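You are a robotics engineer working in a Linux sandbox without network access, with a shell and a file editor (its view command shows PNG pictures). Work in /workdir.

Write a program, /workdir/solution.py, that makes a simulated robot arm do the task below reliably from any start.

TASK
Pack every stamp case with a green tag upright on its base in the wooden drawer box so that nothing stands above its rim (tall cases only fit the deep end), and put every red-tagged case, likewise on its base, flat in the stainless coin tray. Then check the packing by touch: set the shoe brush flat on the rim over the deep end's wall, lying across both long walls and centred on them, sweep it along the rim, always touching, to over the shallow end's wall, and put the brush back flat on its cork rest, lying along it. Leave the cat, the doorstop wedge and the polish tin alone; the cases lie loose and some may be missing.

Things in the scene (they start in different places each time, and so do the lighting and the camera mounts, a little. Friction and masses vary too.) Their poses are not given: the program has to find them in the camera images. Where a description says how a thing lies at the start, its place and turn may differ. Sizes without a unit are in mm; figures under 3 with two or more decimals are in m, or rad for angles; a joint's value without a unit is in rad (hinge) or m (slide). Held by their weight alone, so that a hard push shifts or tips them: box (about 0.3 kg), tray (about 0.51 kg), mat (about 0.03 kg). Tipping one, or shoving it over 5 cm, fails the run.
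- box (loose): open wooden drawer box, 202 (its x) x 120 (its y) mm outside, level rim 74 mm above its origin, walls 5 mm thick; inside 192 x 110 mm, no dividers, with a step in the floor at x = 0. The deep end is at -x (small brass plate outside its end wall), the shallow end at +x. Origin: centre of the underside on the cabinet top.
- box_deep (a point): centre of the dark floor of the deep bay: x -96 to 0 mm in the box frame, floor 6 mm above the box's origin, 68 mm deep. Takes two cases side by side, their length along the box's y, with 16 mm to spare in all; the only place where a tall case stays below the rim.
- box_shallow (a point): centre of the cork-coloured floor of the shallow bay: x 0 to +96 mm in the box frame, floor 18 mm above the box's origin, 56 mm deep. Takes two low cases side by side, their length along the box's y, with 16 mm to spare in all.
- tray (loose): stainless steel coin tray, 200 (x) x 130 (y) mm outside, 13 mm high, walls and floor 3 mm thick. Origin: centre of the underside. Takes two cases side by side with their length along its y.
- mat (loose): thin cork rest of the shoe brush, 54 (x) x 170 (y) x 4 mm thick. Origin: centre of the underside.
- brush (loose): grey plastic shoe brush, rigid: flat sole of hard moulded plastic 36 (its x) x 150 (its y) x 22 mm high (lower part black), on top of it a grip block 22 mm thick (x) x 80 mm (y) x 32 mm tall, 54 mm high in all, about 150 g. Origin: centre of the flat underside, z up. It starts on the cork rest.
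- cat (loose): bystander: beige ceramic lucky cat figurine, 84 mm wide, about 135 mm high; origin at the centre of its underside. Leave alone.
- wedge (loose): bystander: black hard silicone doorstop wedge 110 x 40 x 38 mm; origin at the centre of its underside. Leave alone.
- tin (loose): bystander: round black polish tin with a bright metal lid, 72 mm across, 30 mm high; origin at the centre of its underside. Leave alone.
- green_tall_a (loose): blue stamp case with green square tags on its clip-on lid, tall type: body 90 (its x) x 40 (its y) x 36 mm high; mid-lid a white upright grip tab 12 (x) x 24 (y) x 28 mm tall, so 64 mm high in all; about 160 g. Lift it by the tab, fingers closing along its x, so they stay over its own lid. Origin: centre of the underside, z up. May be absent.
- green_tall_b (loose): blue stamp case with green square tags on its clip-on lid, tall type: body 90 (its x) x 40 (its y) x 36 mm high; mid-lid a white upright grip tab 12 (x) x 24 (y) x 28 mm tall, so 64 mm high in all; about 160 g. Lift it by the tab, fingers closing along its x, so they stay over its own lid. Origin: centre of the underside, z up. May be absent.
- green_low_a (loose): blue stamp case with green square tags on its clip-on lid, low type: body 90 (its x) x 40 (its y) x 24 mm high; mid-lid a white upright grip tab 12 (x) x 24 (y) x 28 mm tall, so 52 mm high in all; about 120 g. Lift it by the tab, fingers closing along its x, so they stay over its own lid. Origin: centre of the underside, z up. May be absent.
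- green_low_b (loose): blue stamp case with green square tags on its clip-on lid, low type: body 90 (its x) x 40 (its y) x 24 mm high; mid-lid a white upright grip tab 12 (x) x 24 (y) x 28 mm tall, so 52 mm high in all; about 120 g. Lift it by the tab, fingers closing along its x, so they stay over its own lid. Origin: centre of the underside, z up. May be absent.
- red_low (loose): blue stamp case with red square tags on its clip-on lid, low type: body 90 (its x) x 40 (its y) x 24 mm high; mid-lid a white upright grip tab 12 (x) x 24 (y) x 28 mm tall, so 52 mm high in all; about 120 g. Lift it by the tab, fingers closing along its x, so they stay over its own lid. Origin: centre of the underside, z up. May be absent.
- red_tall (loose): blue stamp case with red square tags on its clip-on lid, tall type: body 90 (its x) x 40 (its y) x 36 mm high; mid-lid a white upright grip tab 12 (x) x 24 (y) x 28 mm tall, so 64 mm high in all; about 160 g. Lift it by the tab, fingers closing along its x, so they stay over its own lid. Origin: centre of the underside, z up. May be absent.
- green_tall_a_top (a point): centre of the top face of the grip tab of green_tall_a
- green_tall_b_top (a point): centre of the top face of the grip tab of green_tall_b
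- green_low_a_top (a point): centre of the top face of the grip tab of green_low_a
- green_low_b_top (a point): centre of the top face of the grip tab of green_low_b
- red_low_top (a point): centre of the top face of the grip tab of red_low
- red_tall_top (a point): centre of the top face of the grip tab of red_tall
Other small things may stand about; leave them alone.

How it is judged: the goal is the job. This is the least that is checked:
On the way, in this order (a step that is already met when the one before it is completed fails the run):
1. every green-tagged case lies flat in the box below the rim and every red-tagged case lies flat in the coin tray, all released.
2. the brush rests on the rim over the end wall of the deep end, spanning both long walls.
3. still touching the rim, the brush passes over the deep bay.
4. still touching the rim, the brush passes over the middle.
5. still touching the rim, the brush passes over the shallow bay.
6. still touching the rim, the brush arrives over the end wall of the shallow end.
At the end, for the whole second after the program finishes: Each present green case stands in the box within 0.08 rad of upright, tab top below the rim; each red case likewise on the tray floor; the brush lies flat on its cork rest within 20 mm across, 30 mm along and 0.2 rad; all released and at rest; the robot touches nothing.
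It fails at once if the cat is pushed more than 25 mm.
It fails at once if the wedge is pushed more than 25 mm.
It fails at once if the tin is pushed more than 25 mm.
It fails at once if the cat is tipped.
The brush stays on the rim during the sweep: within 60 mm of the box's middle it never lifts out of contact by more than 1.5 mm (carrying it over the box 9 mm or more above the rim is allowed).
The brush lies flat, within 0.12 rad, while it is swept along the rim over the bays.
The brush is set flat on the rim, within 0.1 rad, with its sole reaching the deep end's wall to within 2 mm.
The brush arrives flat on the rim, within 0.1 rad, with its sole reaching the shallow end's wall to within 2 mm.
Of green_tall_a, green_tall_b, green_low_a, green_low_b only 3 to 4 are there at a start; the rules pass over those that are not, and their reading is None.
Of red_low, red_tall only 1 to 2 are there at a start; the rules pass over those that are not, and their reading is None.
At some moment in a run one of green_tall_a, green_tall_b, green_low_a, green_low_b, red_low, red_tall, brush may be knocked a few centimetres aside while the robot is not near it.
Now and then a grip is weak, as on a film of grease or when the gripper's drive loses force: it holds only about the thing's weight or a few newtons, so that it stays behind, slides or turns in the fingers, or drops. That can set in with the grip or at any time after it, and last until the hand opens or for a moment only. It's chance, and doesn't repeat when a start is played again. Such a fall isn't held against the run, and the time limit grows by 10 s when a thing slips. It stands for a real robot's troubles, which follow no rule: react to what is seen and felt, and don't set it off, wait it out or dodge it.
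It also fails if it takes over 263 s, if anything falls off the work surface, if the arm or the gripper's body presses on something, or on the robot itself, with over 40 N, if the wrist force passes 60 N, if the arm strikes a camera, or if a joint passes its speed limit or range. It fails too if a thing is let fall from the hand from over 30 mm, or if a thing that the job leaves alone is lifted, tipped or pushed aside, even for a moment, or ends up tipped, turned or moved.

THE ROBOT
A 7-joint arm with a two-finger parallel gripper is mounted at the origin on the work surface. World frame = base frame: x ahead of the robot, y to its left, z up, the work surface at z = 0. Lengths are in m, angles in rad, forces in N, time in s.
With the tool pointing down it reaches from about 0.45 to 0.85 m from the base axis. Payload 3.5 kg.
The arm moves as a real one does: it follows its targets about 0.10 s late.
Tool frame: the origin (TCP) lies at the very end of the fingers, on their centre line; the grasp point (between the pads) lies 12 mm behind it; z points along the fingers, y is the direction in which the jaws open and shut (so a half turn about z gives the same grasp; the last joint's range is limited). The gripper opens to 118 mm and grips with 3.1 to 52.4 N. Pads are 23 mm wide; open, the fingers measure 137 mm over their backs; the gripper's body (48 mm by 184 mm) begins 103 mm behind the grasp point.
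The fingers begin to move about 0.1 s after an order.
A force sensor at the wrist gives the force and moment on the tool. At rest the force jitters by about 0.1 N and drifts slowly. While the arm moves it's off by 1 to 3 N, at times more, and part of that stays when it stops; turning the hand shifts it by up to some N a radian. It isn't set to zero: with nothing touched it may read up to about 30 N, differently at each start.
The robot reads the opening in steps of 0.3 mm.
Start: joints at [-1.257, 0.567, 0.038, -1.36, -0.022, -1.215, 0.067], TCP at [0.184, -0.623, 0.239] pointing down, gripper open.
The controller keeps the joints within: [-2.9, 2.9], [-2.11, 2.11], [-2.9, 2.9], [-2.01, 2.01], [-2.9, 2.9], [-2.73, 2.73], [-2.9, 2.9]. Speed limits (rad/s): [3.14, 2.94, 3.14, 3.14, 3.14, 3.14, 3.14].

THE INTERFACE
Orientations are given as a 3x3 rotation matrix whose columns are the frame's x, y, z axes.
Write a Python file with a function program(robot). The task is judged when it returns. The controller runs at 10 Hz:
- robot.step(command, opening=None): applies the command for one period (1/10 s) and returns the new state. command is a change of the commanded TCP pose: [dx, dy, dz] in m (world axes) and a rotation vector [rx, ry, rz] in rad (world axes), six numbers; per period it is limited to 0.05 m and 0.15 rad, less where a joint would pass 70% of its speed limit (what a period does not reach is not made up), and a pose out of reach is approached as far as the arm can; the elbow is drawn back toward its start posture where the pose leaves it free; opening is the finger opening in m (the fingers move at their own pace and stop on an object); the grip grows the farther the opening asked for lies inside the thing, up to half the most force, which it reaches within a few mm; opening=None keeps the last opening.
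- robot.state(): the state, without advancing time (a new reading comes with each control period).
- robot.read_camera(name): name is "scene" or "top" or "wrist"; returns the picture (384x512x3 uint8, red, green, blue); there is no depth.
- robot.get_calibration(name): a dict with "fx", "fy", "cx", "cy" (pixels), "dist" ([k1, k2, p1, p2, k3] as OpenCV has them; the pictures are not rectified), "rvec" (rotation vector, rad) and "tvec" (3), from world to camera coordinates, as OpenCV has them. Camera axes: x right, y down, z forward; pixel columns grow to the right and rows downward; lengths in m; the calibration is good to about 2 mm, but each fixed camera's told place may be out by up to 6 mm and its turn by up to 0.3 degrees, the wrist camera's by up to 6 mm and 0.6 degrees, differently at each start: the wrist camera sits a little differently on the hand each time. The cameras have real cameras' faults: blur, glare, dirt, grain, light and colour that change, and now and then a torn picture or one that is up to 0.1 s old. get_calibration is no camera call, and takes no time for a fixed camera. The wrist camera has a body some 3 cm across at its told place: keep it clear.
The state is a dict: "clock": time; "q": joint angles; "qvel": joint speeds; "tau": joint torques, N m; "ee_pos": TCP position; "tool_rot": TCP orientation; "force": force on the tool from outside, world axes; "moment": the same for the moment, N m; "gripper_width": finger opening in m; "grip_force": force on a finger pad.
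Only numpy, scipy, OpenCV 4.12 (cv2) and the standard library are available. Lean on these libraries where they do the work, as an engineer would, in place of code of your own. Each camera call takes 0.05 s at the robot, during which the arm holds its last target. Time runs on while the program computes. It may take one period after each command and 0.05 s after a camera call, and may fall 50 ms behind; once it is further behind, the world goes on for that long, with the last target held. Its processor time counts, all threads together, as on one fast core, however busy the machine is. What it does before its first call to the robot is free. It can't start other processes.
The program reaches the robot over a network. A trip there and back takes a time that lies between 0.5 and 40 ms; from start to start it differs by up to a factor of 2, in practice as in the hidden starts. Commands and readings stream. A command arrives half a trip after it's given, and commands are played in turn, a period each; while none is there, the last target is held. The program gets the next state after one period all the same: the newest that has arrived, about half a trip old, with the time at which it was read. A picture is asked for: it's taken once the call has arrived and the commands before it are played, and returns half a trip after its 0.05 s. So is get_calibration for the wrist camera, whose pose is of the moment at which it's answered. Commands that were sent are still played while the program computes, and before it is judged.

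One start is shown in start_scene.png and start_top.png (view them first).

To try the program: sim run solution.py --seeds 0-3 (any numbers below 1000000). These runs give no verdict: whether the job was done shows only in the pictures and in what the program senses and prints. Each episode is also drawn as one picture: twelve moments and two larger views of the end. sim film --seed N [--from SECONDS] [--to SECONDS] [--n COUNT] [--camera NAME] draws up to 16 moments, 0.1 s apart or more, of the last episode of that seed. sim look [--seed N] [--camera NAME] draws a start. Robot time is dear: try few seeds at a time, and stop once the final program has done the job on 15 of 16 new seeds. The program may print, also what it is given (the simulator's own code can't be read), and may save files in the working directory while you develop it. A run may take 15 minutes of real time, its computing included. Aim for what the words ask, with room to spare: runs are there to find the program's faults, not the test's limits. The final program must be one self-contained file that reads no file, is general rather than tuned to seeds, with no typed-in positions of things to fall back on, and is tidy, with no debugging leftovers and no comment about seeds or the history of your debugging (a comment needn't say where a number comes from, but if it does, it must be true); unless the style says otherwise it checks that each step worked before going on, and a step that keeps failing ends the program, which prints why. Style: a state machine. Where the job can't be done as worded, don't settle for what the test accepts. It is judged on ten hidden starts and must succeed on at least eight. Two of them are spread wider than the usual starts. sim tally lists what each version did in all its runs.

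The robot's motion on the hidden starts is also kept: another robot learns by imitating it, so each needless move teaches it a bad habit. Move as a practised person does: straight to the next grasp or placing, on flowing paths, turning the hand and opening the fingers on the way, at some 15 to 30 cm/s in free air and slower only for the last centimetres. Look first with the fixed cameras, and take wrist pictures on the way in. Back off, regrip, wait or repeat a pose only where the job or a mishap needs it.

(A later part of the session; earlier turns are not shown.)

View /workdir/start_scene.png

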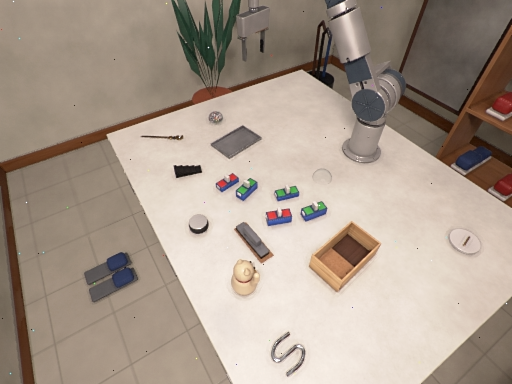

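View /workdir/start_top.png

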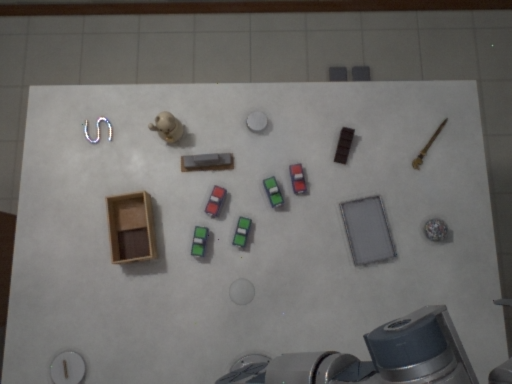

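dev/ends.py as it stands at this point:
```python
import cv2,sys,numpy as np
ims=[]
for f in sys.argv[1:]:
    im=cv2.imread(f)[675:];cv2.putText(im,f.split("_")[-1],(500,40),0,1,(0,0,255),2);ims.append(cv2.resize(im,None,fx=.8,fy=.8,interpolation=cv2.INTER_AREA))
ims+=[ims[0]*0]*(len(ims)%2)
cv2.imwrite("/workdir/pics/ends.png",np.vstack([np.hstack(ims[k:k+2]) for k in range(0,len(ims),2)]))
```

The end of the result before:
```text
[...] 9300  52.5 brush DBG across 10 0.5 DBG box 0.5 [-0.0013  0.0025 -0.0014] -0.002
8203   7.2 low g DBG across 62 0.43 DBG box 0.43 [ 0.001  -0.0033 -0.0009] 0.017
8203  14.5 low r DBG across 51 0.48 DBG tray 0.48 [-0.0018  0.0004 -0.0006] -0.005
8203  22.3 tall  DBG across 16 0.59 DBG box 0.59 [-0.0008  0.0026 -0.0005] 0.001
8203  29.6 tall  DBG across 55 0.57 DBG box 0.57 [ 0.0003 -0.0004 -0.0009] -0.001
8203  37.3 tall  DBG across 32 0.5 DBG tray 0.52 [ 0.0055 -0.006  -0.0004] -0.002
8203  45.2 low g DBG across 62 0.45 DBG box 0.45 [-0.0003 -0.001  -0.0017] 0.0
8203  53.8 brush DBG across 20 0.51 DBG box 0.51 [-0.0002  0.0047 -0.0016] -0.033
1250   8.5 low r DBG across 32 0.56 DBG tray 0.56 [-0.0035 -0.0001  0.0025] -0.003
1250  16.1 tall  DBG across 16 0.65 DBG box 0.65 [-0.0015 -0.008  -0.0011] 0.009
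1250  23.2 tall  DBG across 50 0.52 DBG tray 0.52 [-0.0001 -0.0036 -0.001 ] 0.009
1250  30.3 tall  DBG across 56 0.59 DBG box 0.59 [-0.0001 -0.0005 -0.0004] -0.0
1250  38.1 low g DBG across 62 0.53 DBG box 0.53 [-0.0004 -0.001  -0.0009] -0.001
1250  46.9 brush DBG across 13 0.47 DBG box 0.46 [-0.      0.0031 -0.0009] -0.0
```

```bash
cd /workdir && awk 'length>120{print FILENAME": "FNR": "length}' solution.py; sim run solution.py --seeds 110-117 > logs/f3.txt 2>&1; cat logs/f3.txt
```

```text
seed 110: ran (66.97 s, 1.51 s of it while the program computed)
  peaks (forces smoothed over 0.04 s; joint_speed as a share of its limit): {'wrist_N': 13.02, 'joint_speed': 0.52}
  printed:
    28.1 s, tall green case: it fell from the fingers
    Done: cases packed, rim swept, brush back on its rest.
seed 111: ran (54.45 s, 1.13 s of it while the program computed)
  peaks (forces smoothed over 0.04 s; joint_speed as a share of its limit): {'wrist_N': 14.46, 'joint_speed': 0.51}
  printed:
    25.2 s, tall green case: it has moved
    Done: cases packed, rim swept, brush back on its rest.
seed 112: ran (54.89 s, 1.32 s of it while the program computed)
  peaks (forces smoothed over 0.04 s; joint_speed as a share of its limit): {'wrist_N': 15.52, 'joint_speed': 0.52}
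  printed:
    Done: cases packed, rim swept, brush back on its rest.
seed 113: ran (57.71 s, 1.27 s of it while the program computed)
  peaks (forces smoothed over 0.04 s; joint_speed as a share of its limit): {'wrist_N': 10.49, 'joint_speed': 0.52}
  printed:
    36.8 s, tall green case: it stayed behind
    Done: cases packed, rim swept, brush back on its rest.
seed 114: ran (49.28 s, 0.92 s of it while the program computed)
  peaks (forces smoothed over 0.04 s; joint_speed as a share of its limit): {'wrist_N': 10.17, 'joint_speed': 0.52}
  printed:
    18.5 s, tall green case: it has moved
    28.7 s, tall red case: it stayed behind
    Done: cases packed, rim swept, brush back on its rest.
seed 115: ran (52.86 s, 1.05 s of it while the program computed)
  peaks (forces smoothed over 0.04 s; joint_speed as a share of its limit): {'wrist_N': 11.5, 'joint_speed': 0.54}
  printed:
    21.0 s, tall green case: it stayed behind
    Done: cases packed, rim swept, brush back on its rest.
seed 116: ran (49.25 s, 0.88 s of it while the program computed)
  peaks (forces smoothed over 0.04 s; joint_speed as a share of its limit): {'wrist_N': 10.91, 'joint_speed': 0.49}
  printed:
    27.1 s, tall green case: it stayed behind
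    Done: cases packed, rim swept, brush back on its rest.
seed 117: ran (60.01 s, 1.2 s of it while the program computed)
  peaks (forces smoothed over 0.04 s; joint_speed as a share of its limit): {'wrist_N': 12.04, 'joint_speed': 0.49}
  printed:
    Done: cases packed, rim swept, brush back on its rest.
seed 110 drawn, picture: /workdir/pics/film_65_110.png
seed 111 drawn, picture: /workdir/pics/film_65_111.png
seed 112 drawn, picture: /workdir/pics/film_65_112.png
seed 113 drawn, picture: /workdir/pics/film_65_113.png
seed 114 drawn, picture: /workdir/pics/film_65_114.png
seed 115 drawn, picture: /workdir/pics/film_65_115.png
seed 116 drawn, picture: /workdir/pics/film_65_116.png
seed 117 drawn, picture: /workdir/pics/film_65_117.png
8 run
```

```bash
cd /workdir && python3 dev/ends.py pics/film_65_11[0-7].png; sim film --seed 110 --from 26 --to 41 --n 16 --camera scene; sim tally | tail -3
```

View /workdir/pics/ends.png

```text
picture: /workdir/pics/part_1_110.png
version 16, solution.py: 6 runs, on seeds 104-109; peak wrist force 16 N, highest fall 0 mm, largest shift of a thing to be left alone 0 mm
version 17, dev/dbg.py: 1 runs, on seeds 105; peak wrist force 10 N, highest fall 0 mm, largest shift of a thing to be left alone 0 mm
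version 18, solution.py as it stands: 8 runs, on seeds 110-117; peak wrist force 16 N, highest fall 63 mm, largest shift of a thing to be left alone 0 mm
```

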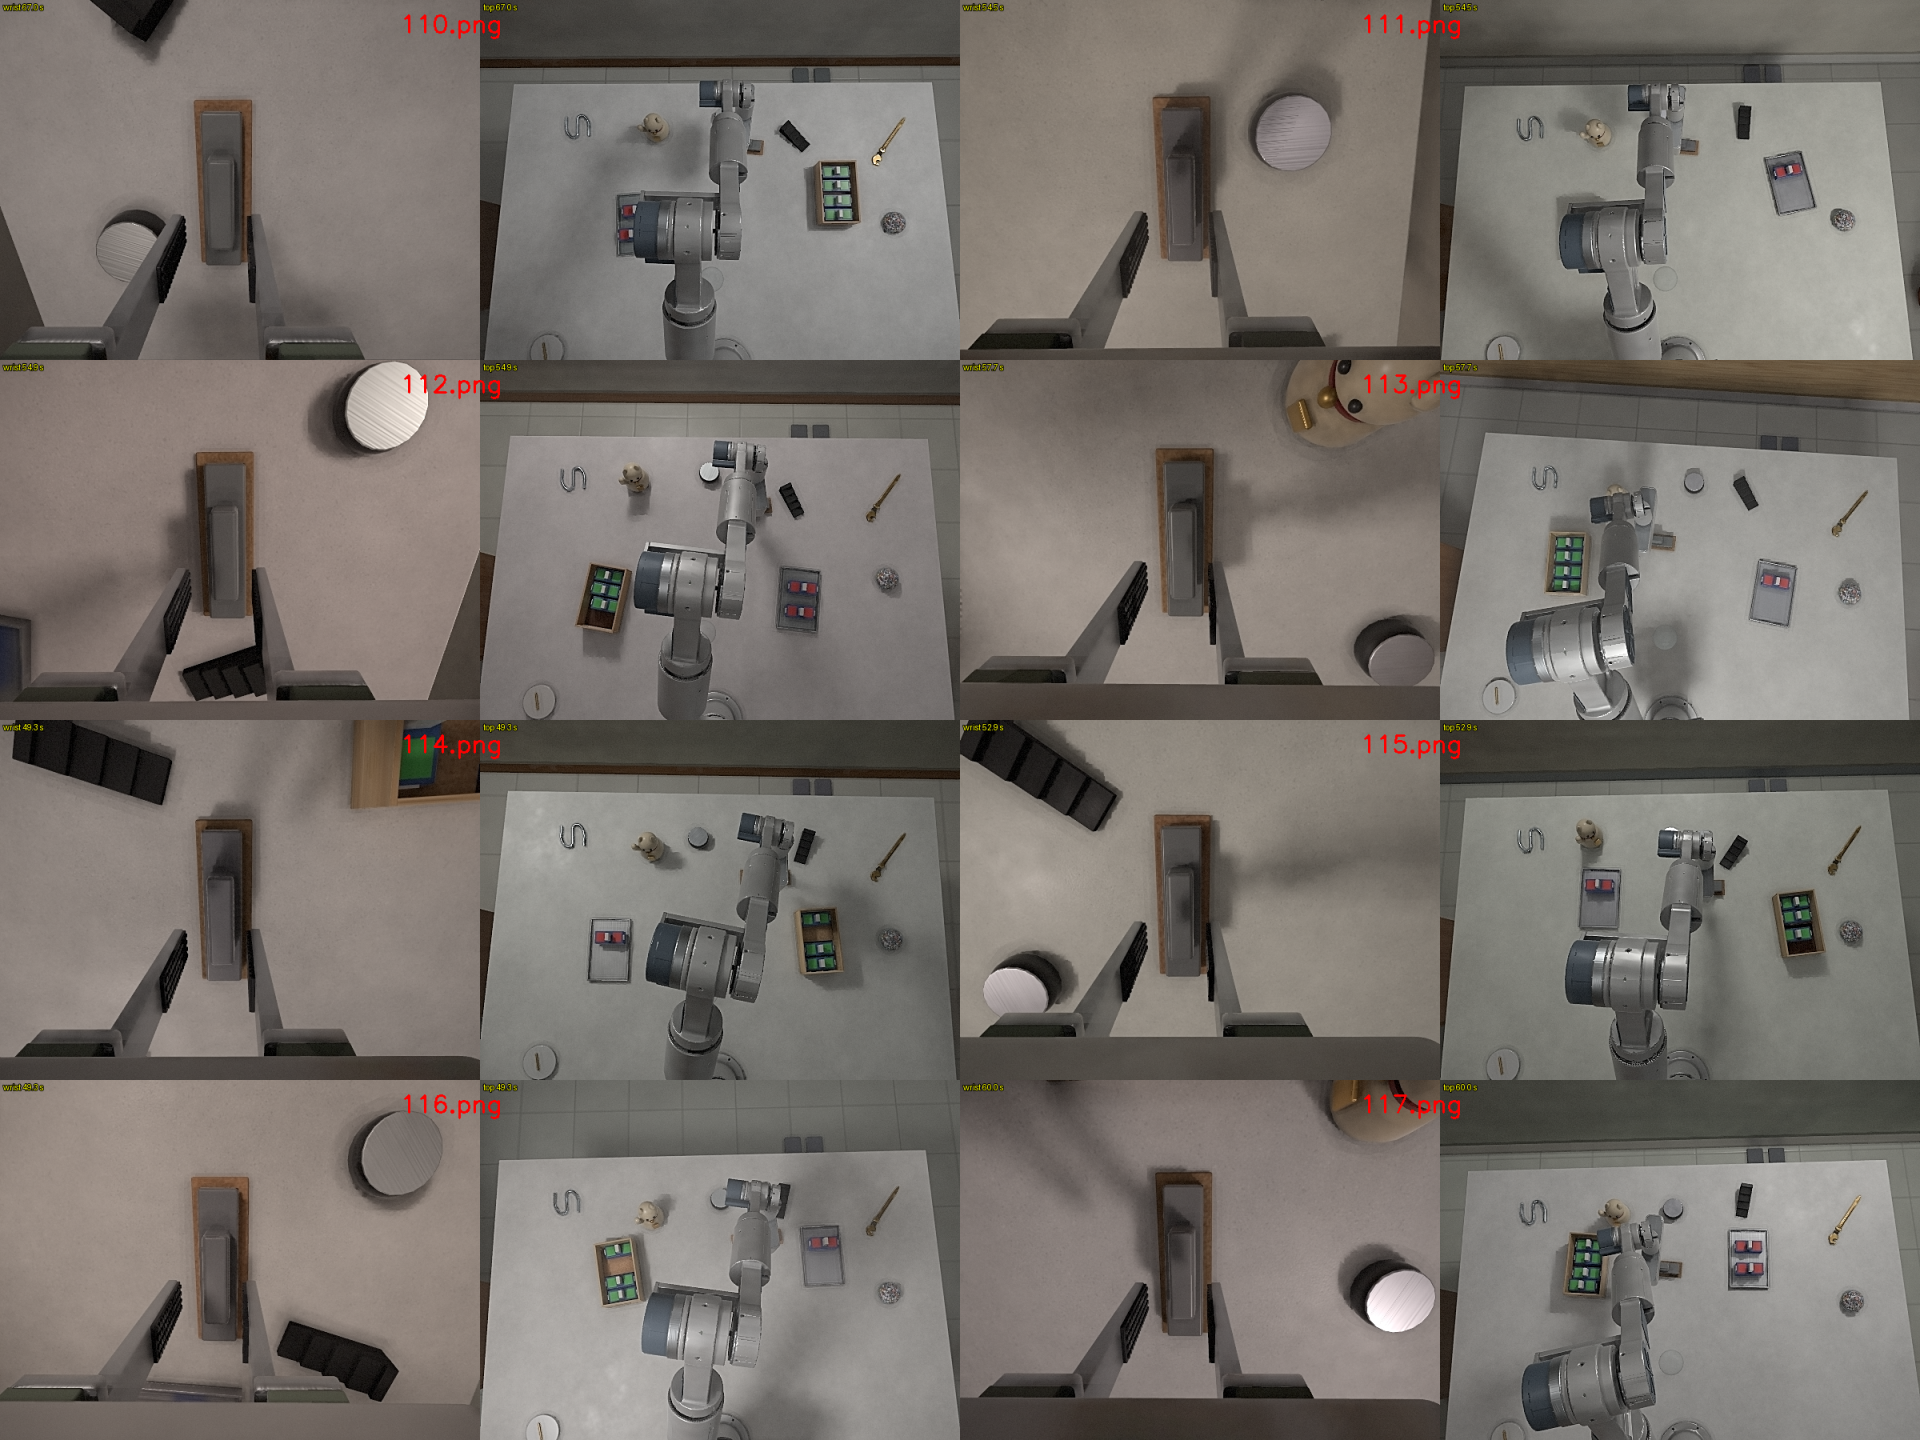

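```bash
cd /workdir && sim film --seed 110 --from 26.4 --to 29.4 --n 16 --camera wrist
```

```text
picture: /workdir/pics/part_2_110.png
```

View /workdir/pics/part_2_110.png

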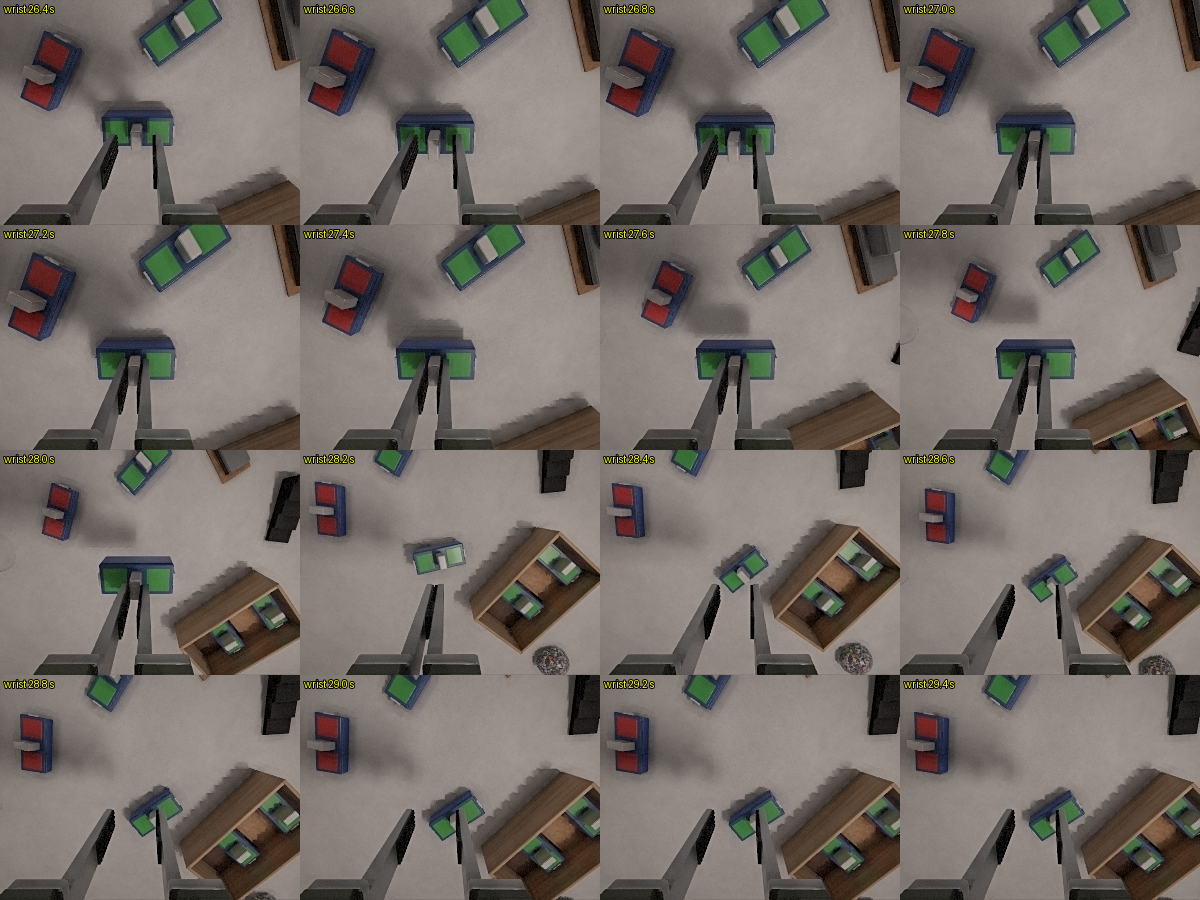

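```bash
cd /workdir && sim run solution.py --seeds 118-125 > logs/f4.txt 2>&1; cat logs/f4.txt; python3 dev/ends.py $(grep -o "/workdir/pics/film.*png" logs/f4.txt); sim tally | tail -1
```

View /workdir/pics/ends.png

```text
seed 118: ran (45.58 s, 0.94 s of it while the program computed)
  peaks (forces smoothed over 0.04 s; joint_speed as a share of its limit): {'wrist_N': 15.0, 'joint_speed': 0.46}
  printed:
    Done: cases packed, rim swept, brush back on its rest.
seed 119: ran (46.44 s, 1.03 s of it while the program computed)
  peaks (forces smoothed over 0.04 s; joint_speed as a share of its limit): {'wrist_N': 13.58, 'joint_speed': 0.48}
  printed:
    Done: cases packed, rim swept, brush back on its rest.
seed 120: ran (61.76 s, 1.12 s of it while the program computed)
  peaks (forces smoothed over 0.04 s; joint_speed as a share of its limit): {'wrist_N': 10.89, 'joint_speed': 0.58}
  printed:
    Done: cases packed, rim swept, brush back on its rest.
seed 121: ran (55.79 s, 1.13 s of it while the program computed)
  peaks (forces smoothed over 0.04 s; joint_speed as a share of its limit): {'wrist_N': 10.34, 'joint_speed': 0.45}
  printed:
    Done: cases packed, rim swept, brush back on its rest.
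seed 122: ran (53.2 s, 0.78 s of it while the program computed)
  peaks (forces smoothed over 0.04 s; joint_speed as a share of its limit): {'wrist_N': 11.28, 'joint_speed': 0.48}
  printed:
    39.2 s, brush: it has moved
    Done: cases packed, rim swept, brush back on its rest.
seed 123: ran (61.64 s, 1.28 s of it while the program computed)
  peaks (forces smoothed over 0.04 s; joint_speed as a share of its limit): {'wrist_N': 16.55, 'joint_speed': 0.49}
  printed:
    53.4 s, a case is out of place
    Done: cases packed, rim swept, brush back on its rest.
seed 124: ran (59.2 s, 1.54 s of it while the program computed)
  peaks (forces smoothed over 0.04 s; joint_speed as a share of its limit): {'wrist_N': 11.16, 'joint_speed': 0.49}
  printed:
    19.8 s, low green case: it stayed behind
    43.9 s, brush: it has moved
    Done: cases packed, rim swept, brush back on its rest.
seed 125: ran (53.71 s, 0.65 s of it while the program computed)
  peaks (forces smoothed over 0.04 s; joint_speed as a share of its limit): {'wrist_N': 10.56, 'joint_speed': 0.55}
  printed:
    Done: cases packed, rim swept, brush back on its rest.
seed 118 drawn, picture: /workdir/pics/film_73_118.png
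seed 119 drawn, picture: /workdir/pics/film_73_119.png
seed 120 drawn, picture: /workdir/pics/film_73_120.png
seed 121 drawn, picture: /workdir/pics/film_73_121.png
seed 122 drawn, picture: /workdir/pics/film_73_122.png
seed 123 drawn, picture: /workdir/pics/film_73_123.png
seed 124 drawn, picture: /workdir/pics/film_73_124.png
seed 125 drawn, picture: /workdir/pics/film_73_125.png
8 run
version 18, solution.py as it stands: 16 runs, on seeds 110-125; peak wrist force 17 N, highest fall 63 mm, largest shift of a thing to be left alone 0 mm
```

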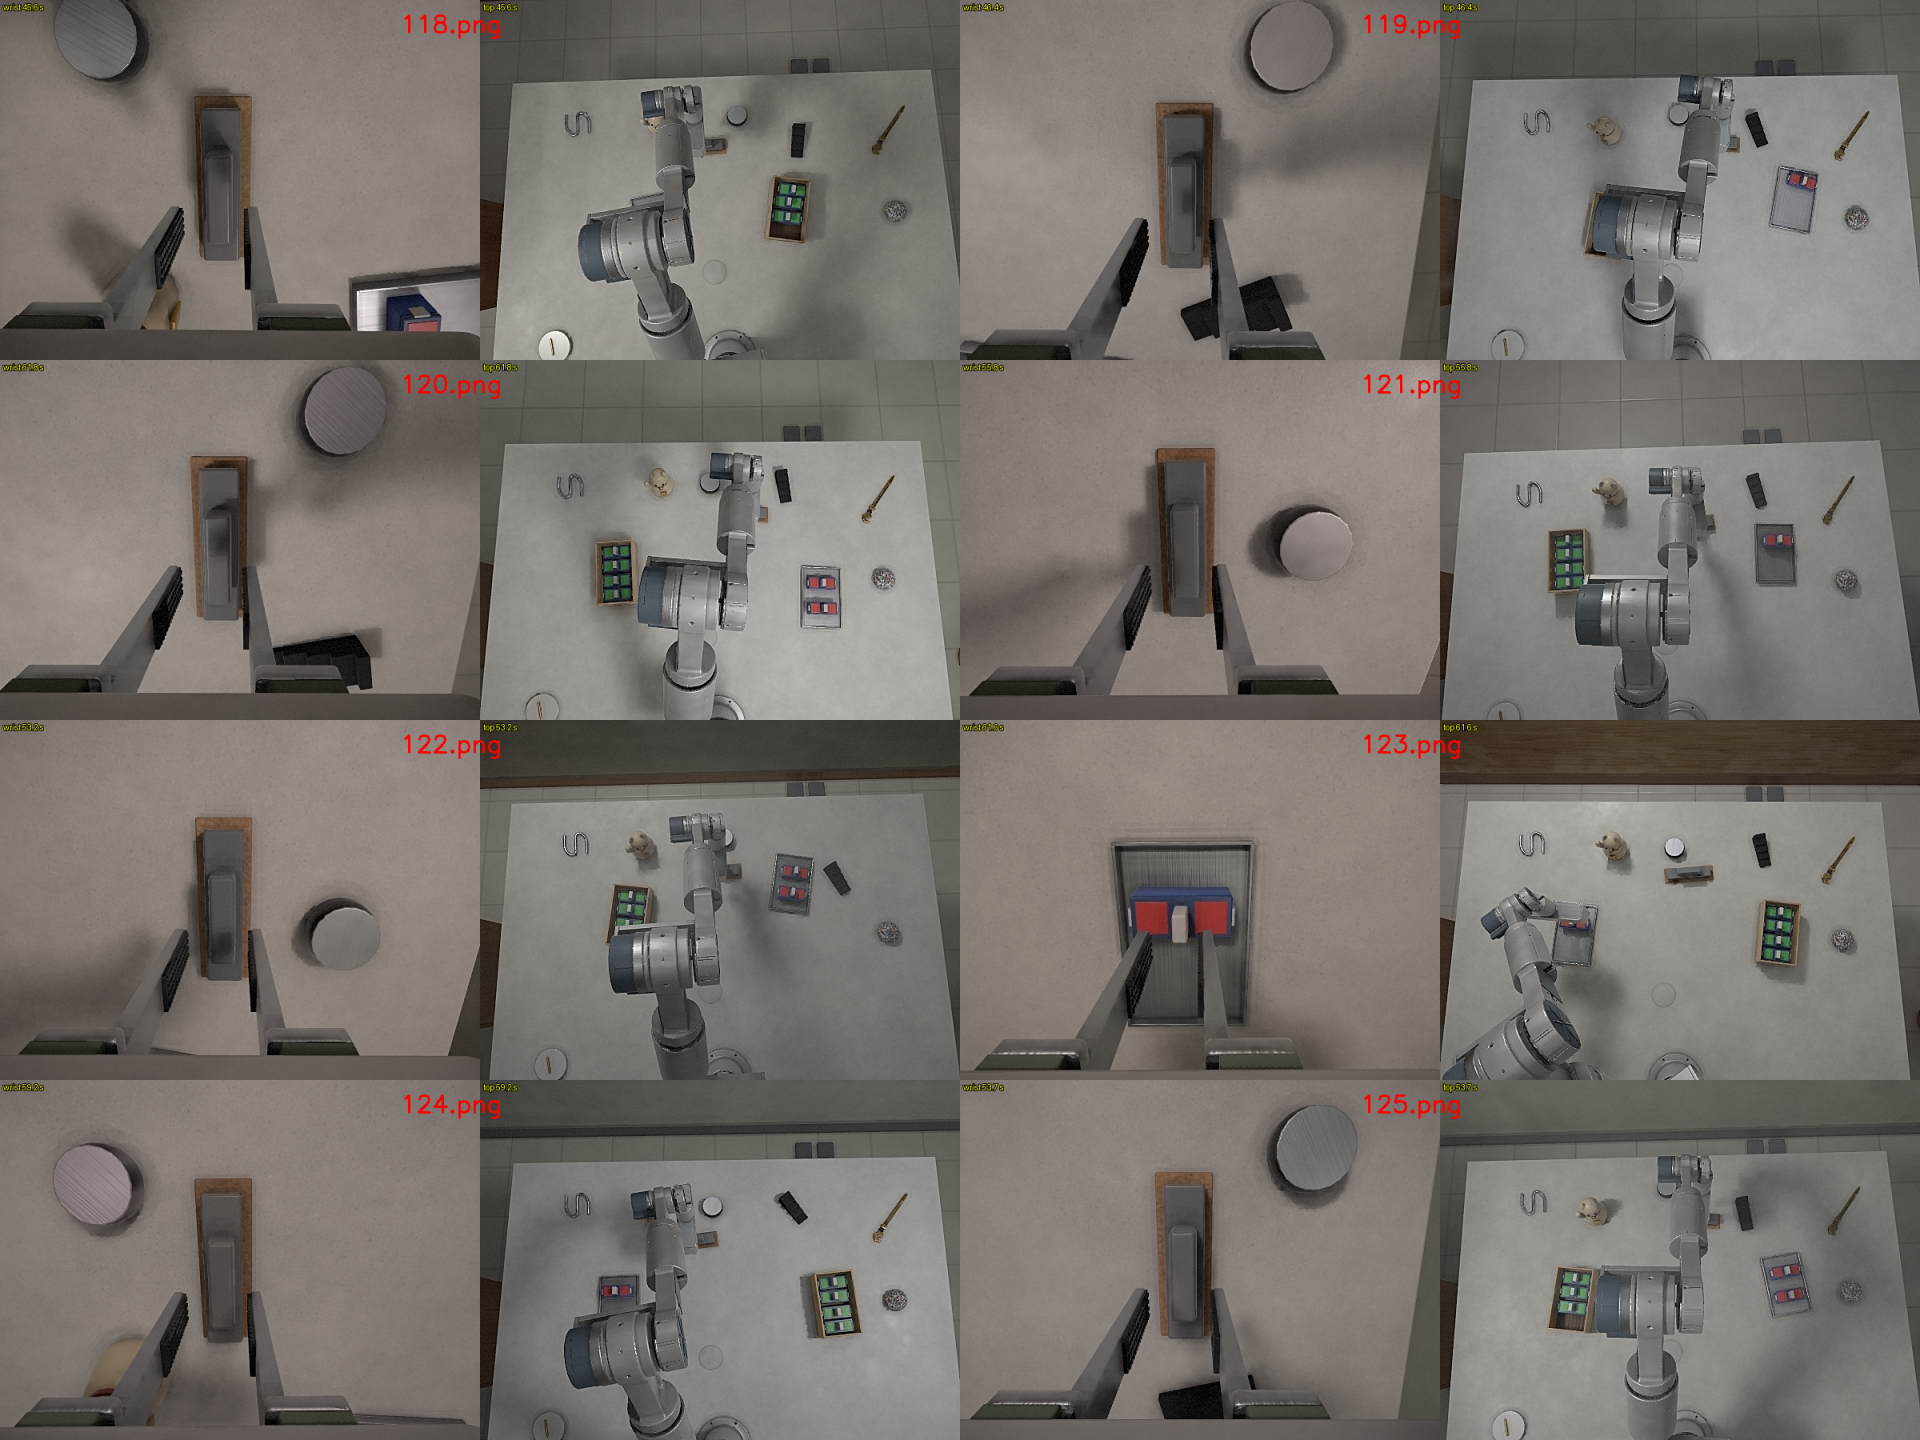

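```bash
cd /workdir && a=$(sim film --seed 123 --from 5 --to 56 --n 16 --camera top | awk '{print $2}'); b=$(sim film --seed 123 --from 54 --to 57 --n 4 --camera wrist| awk '{print $2}'); c=$(sim film --seed 119 --from 45 --to 46 --n 1 --camera scene| awk '{print $2}'); d=$(sim film --seed 119 --from 37.5 --to 41.5 --n 8 --camera wrist| awk '{print $2}'); e=$(sim film --seed 111 --from 45.5 --to 49.5 --n 8 --camera wrist| awk '{print $2}'); echo $a $b $c $d $e; python3 - $a $b $c $d $e <<'E'
import cv2,sys,numpy as np
I=[cv2.imread(f) for f in sys.argv[1:]];print([i.shape for i in I])
def st(L):
    w=max(i.shape[1] for i in L);return np.vstack([np.pad(i,((0,0),(0,w-i.shape[1]),(0,0))) for i in L])
cv2.imwrite("pics/w.png",st(I[:2]));cv2.imwrite("pics/w2.png",st(I[2:]))
E
```

View /workdir/pics/w.png

View /workdir/pics/w2.png

```text
/workdir/pics/part_3_123.png /workdir/pics/part_4_123.png /workdir/pics/part_5_119.png /workdir/pics/part_6_119.png /workdir/pics/part_7_111.png
[(900, 1200, 3), (900, 1200, 3), (450, 1200, 3), (900, 1200, 3), (900, 1200, 3)]
```

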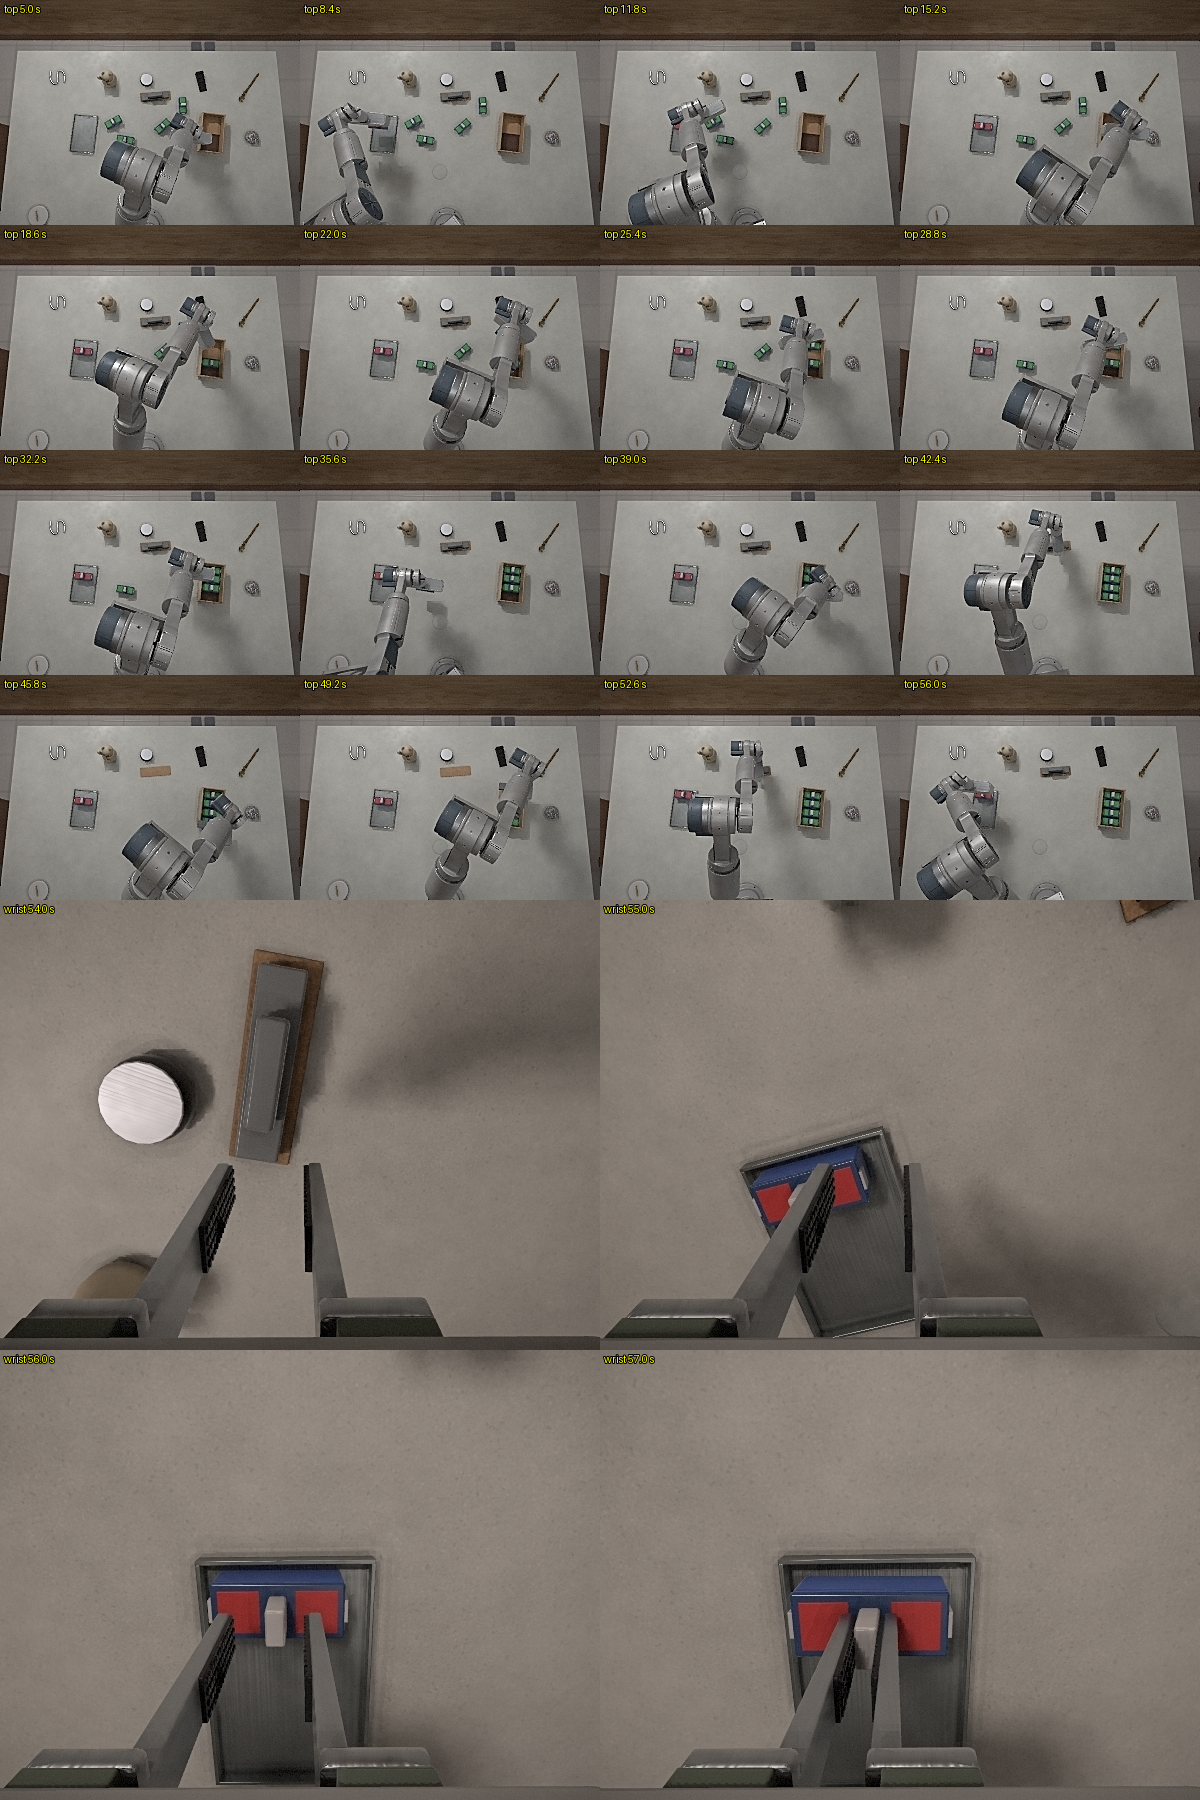

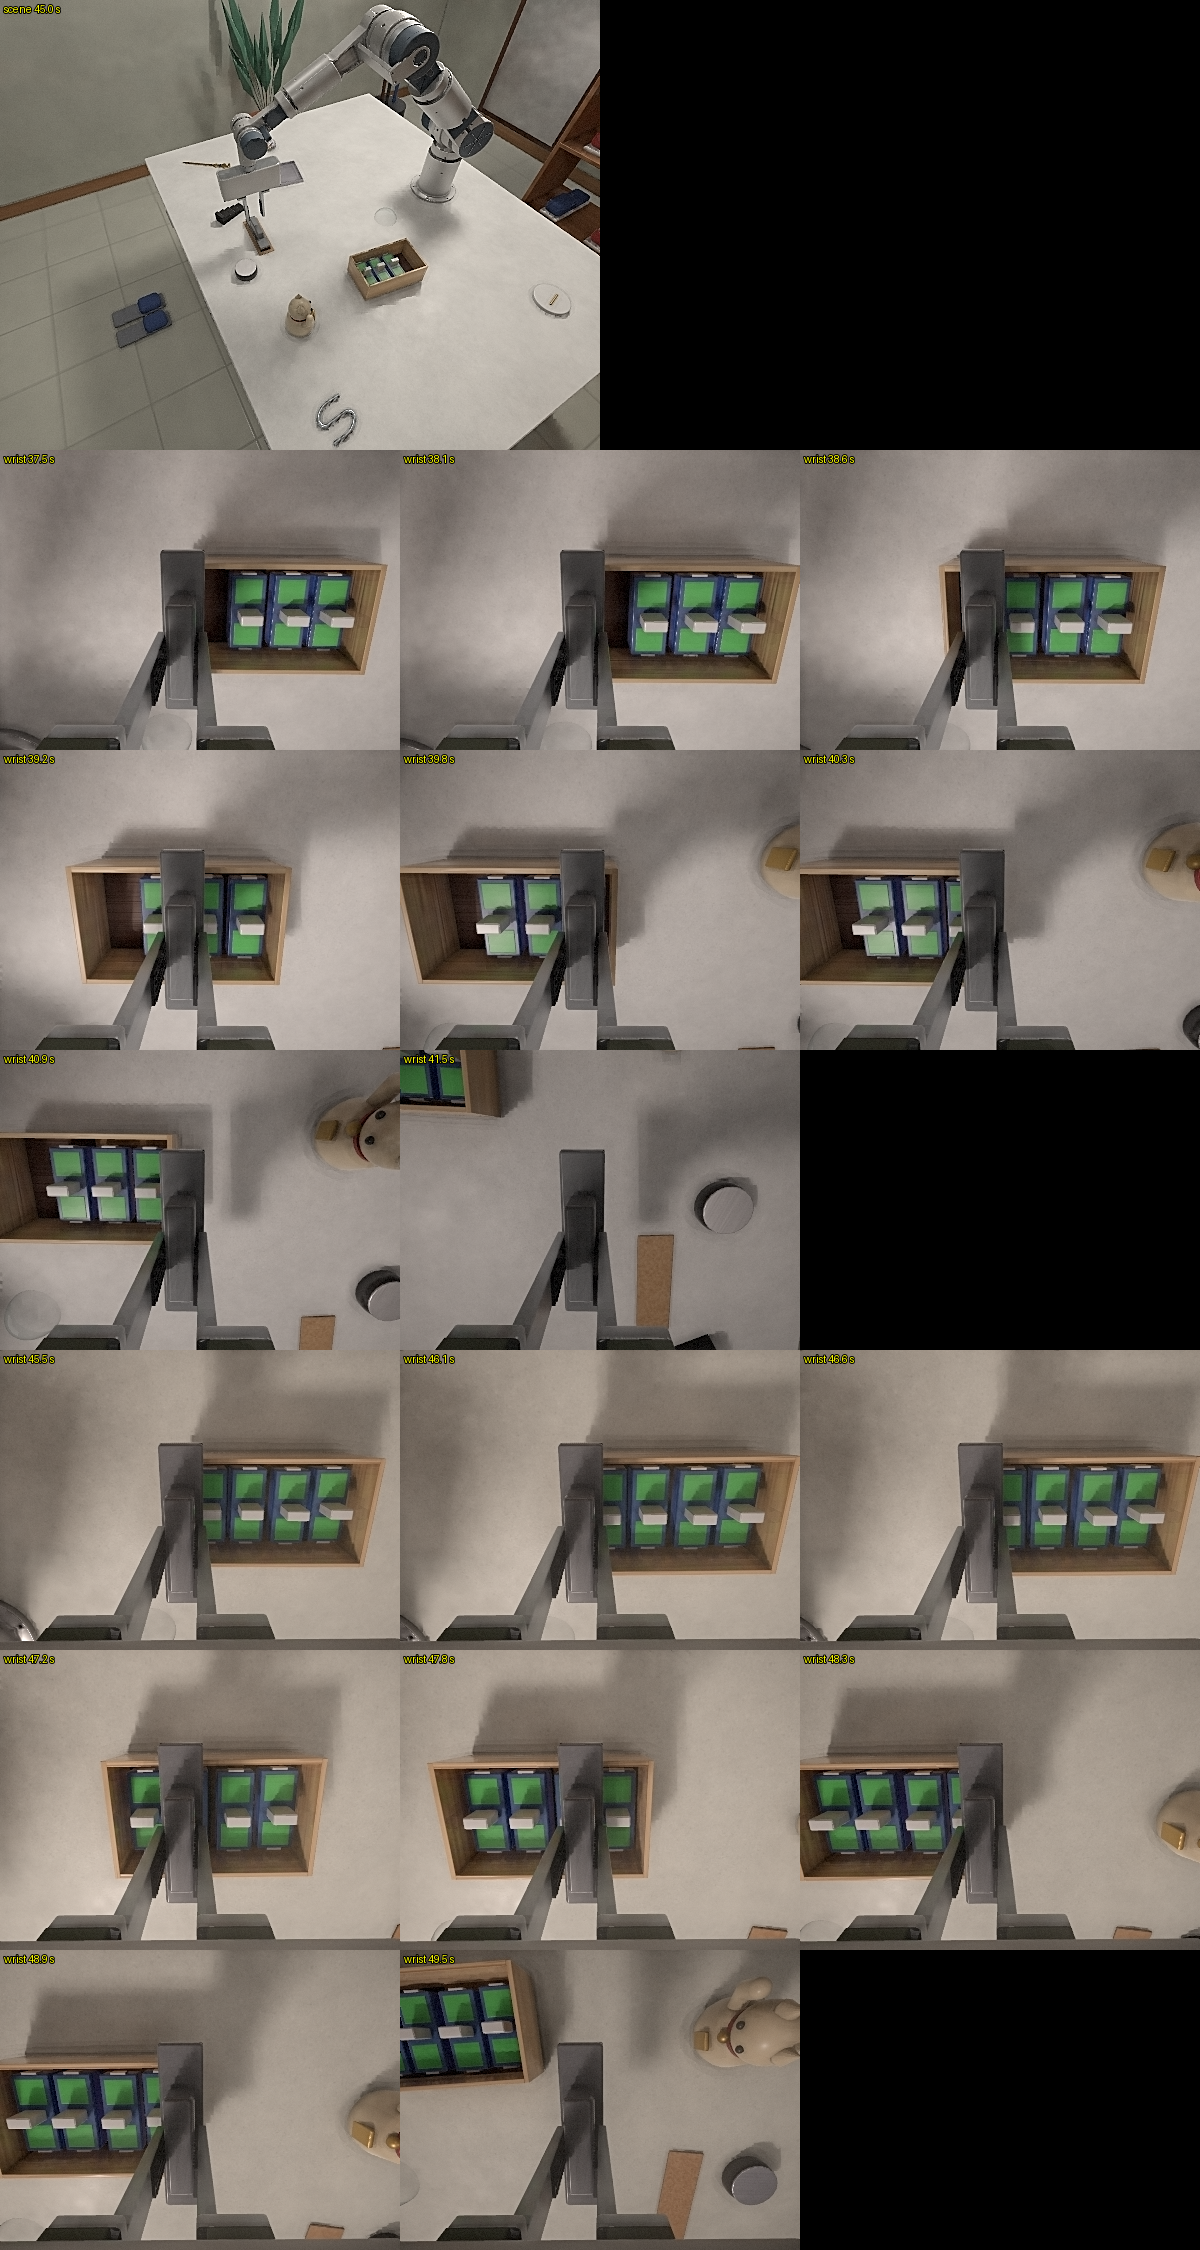

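```bash
cd /workdir && a=$(sim film --seed 119 --from 38 --to 39 --n 1 --camera scene | awk '{print $2}'); python3 - $a <<'E'
import cv2,sys,numpy as np
t=cv2.imread("pics/film_73_119.png")[675:,600:][190:310,380:490]
s=cv2.imread(sys.argv[1])[120:240,230:340]
cv2.imwrite("pics/w.png",cv2.resize(np.hstack([t,s]),None,fx=5,fy=5,interpolation=cv2.INTER_CUBIC))
E
grep -nE "DBG|DEV|seed|open\(|pickle" solution.py; python3 -m pyflakes solution.py; grep -E "^(import|from)" solution.py; sim tally | tail -1
```

View /workdir/pics/w.png

```text
import enum
import itertools
from collections import Counter
from dataclasses import dataclass
import cv2
import numpy as np
from scipy import fft
from scipy.spatial.transform import Rotation
version 18, solution.py as it stands: 16 runs, on seeds 110-125; peak wrist force 17 N, highest fall 63 mm, largest shift of a thing to be left alone 0 mm
```

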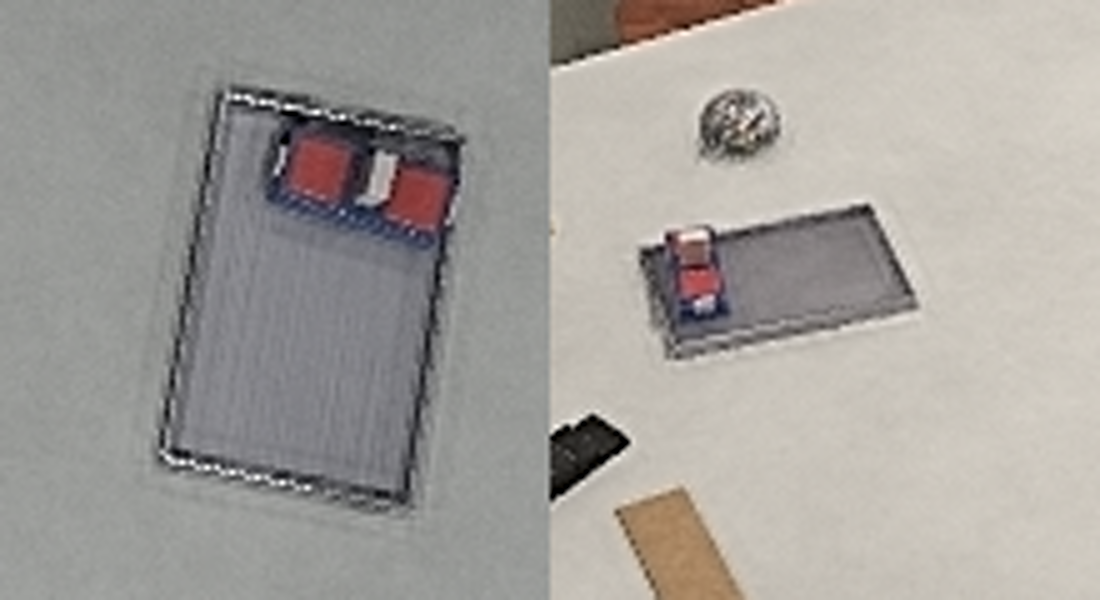

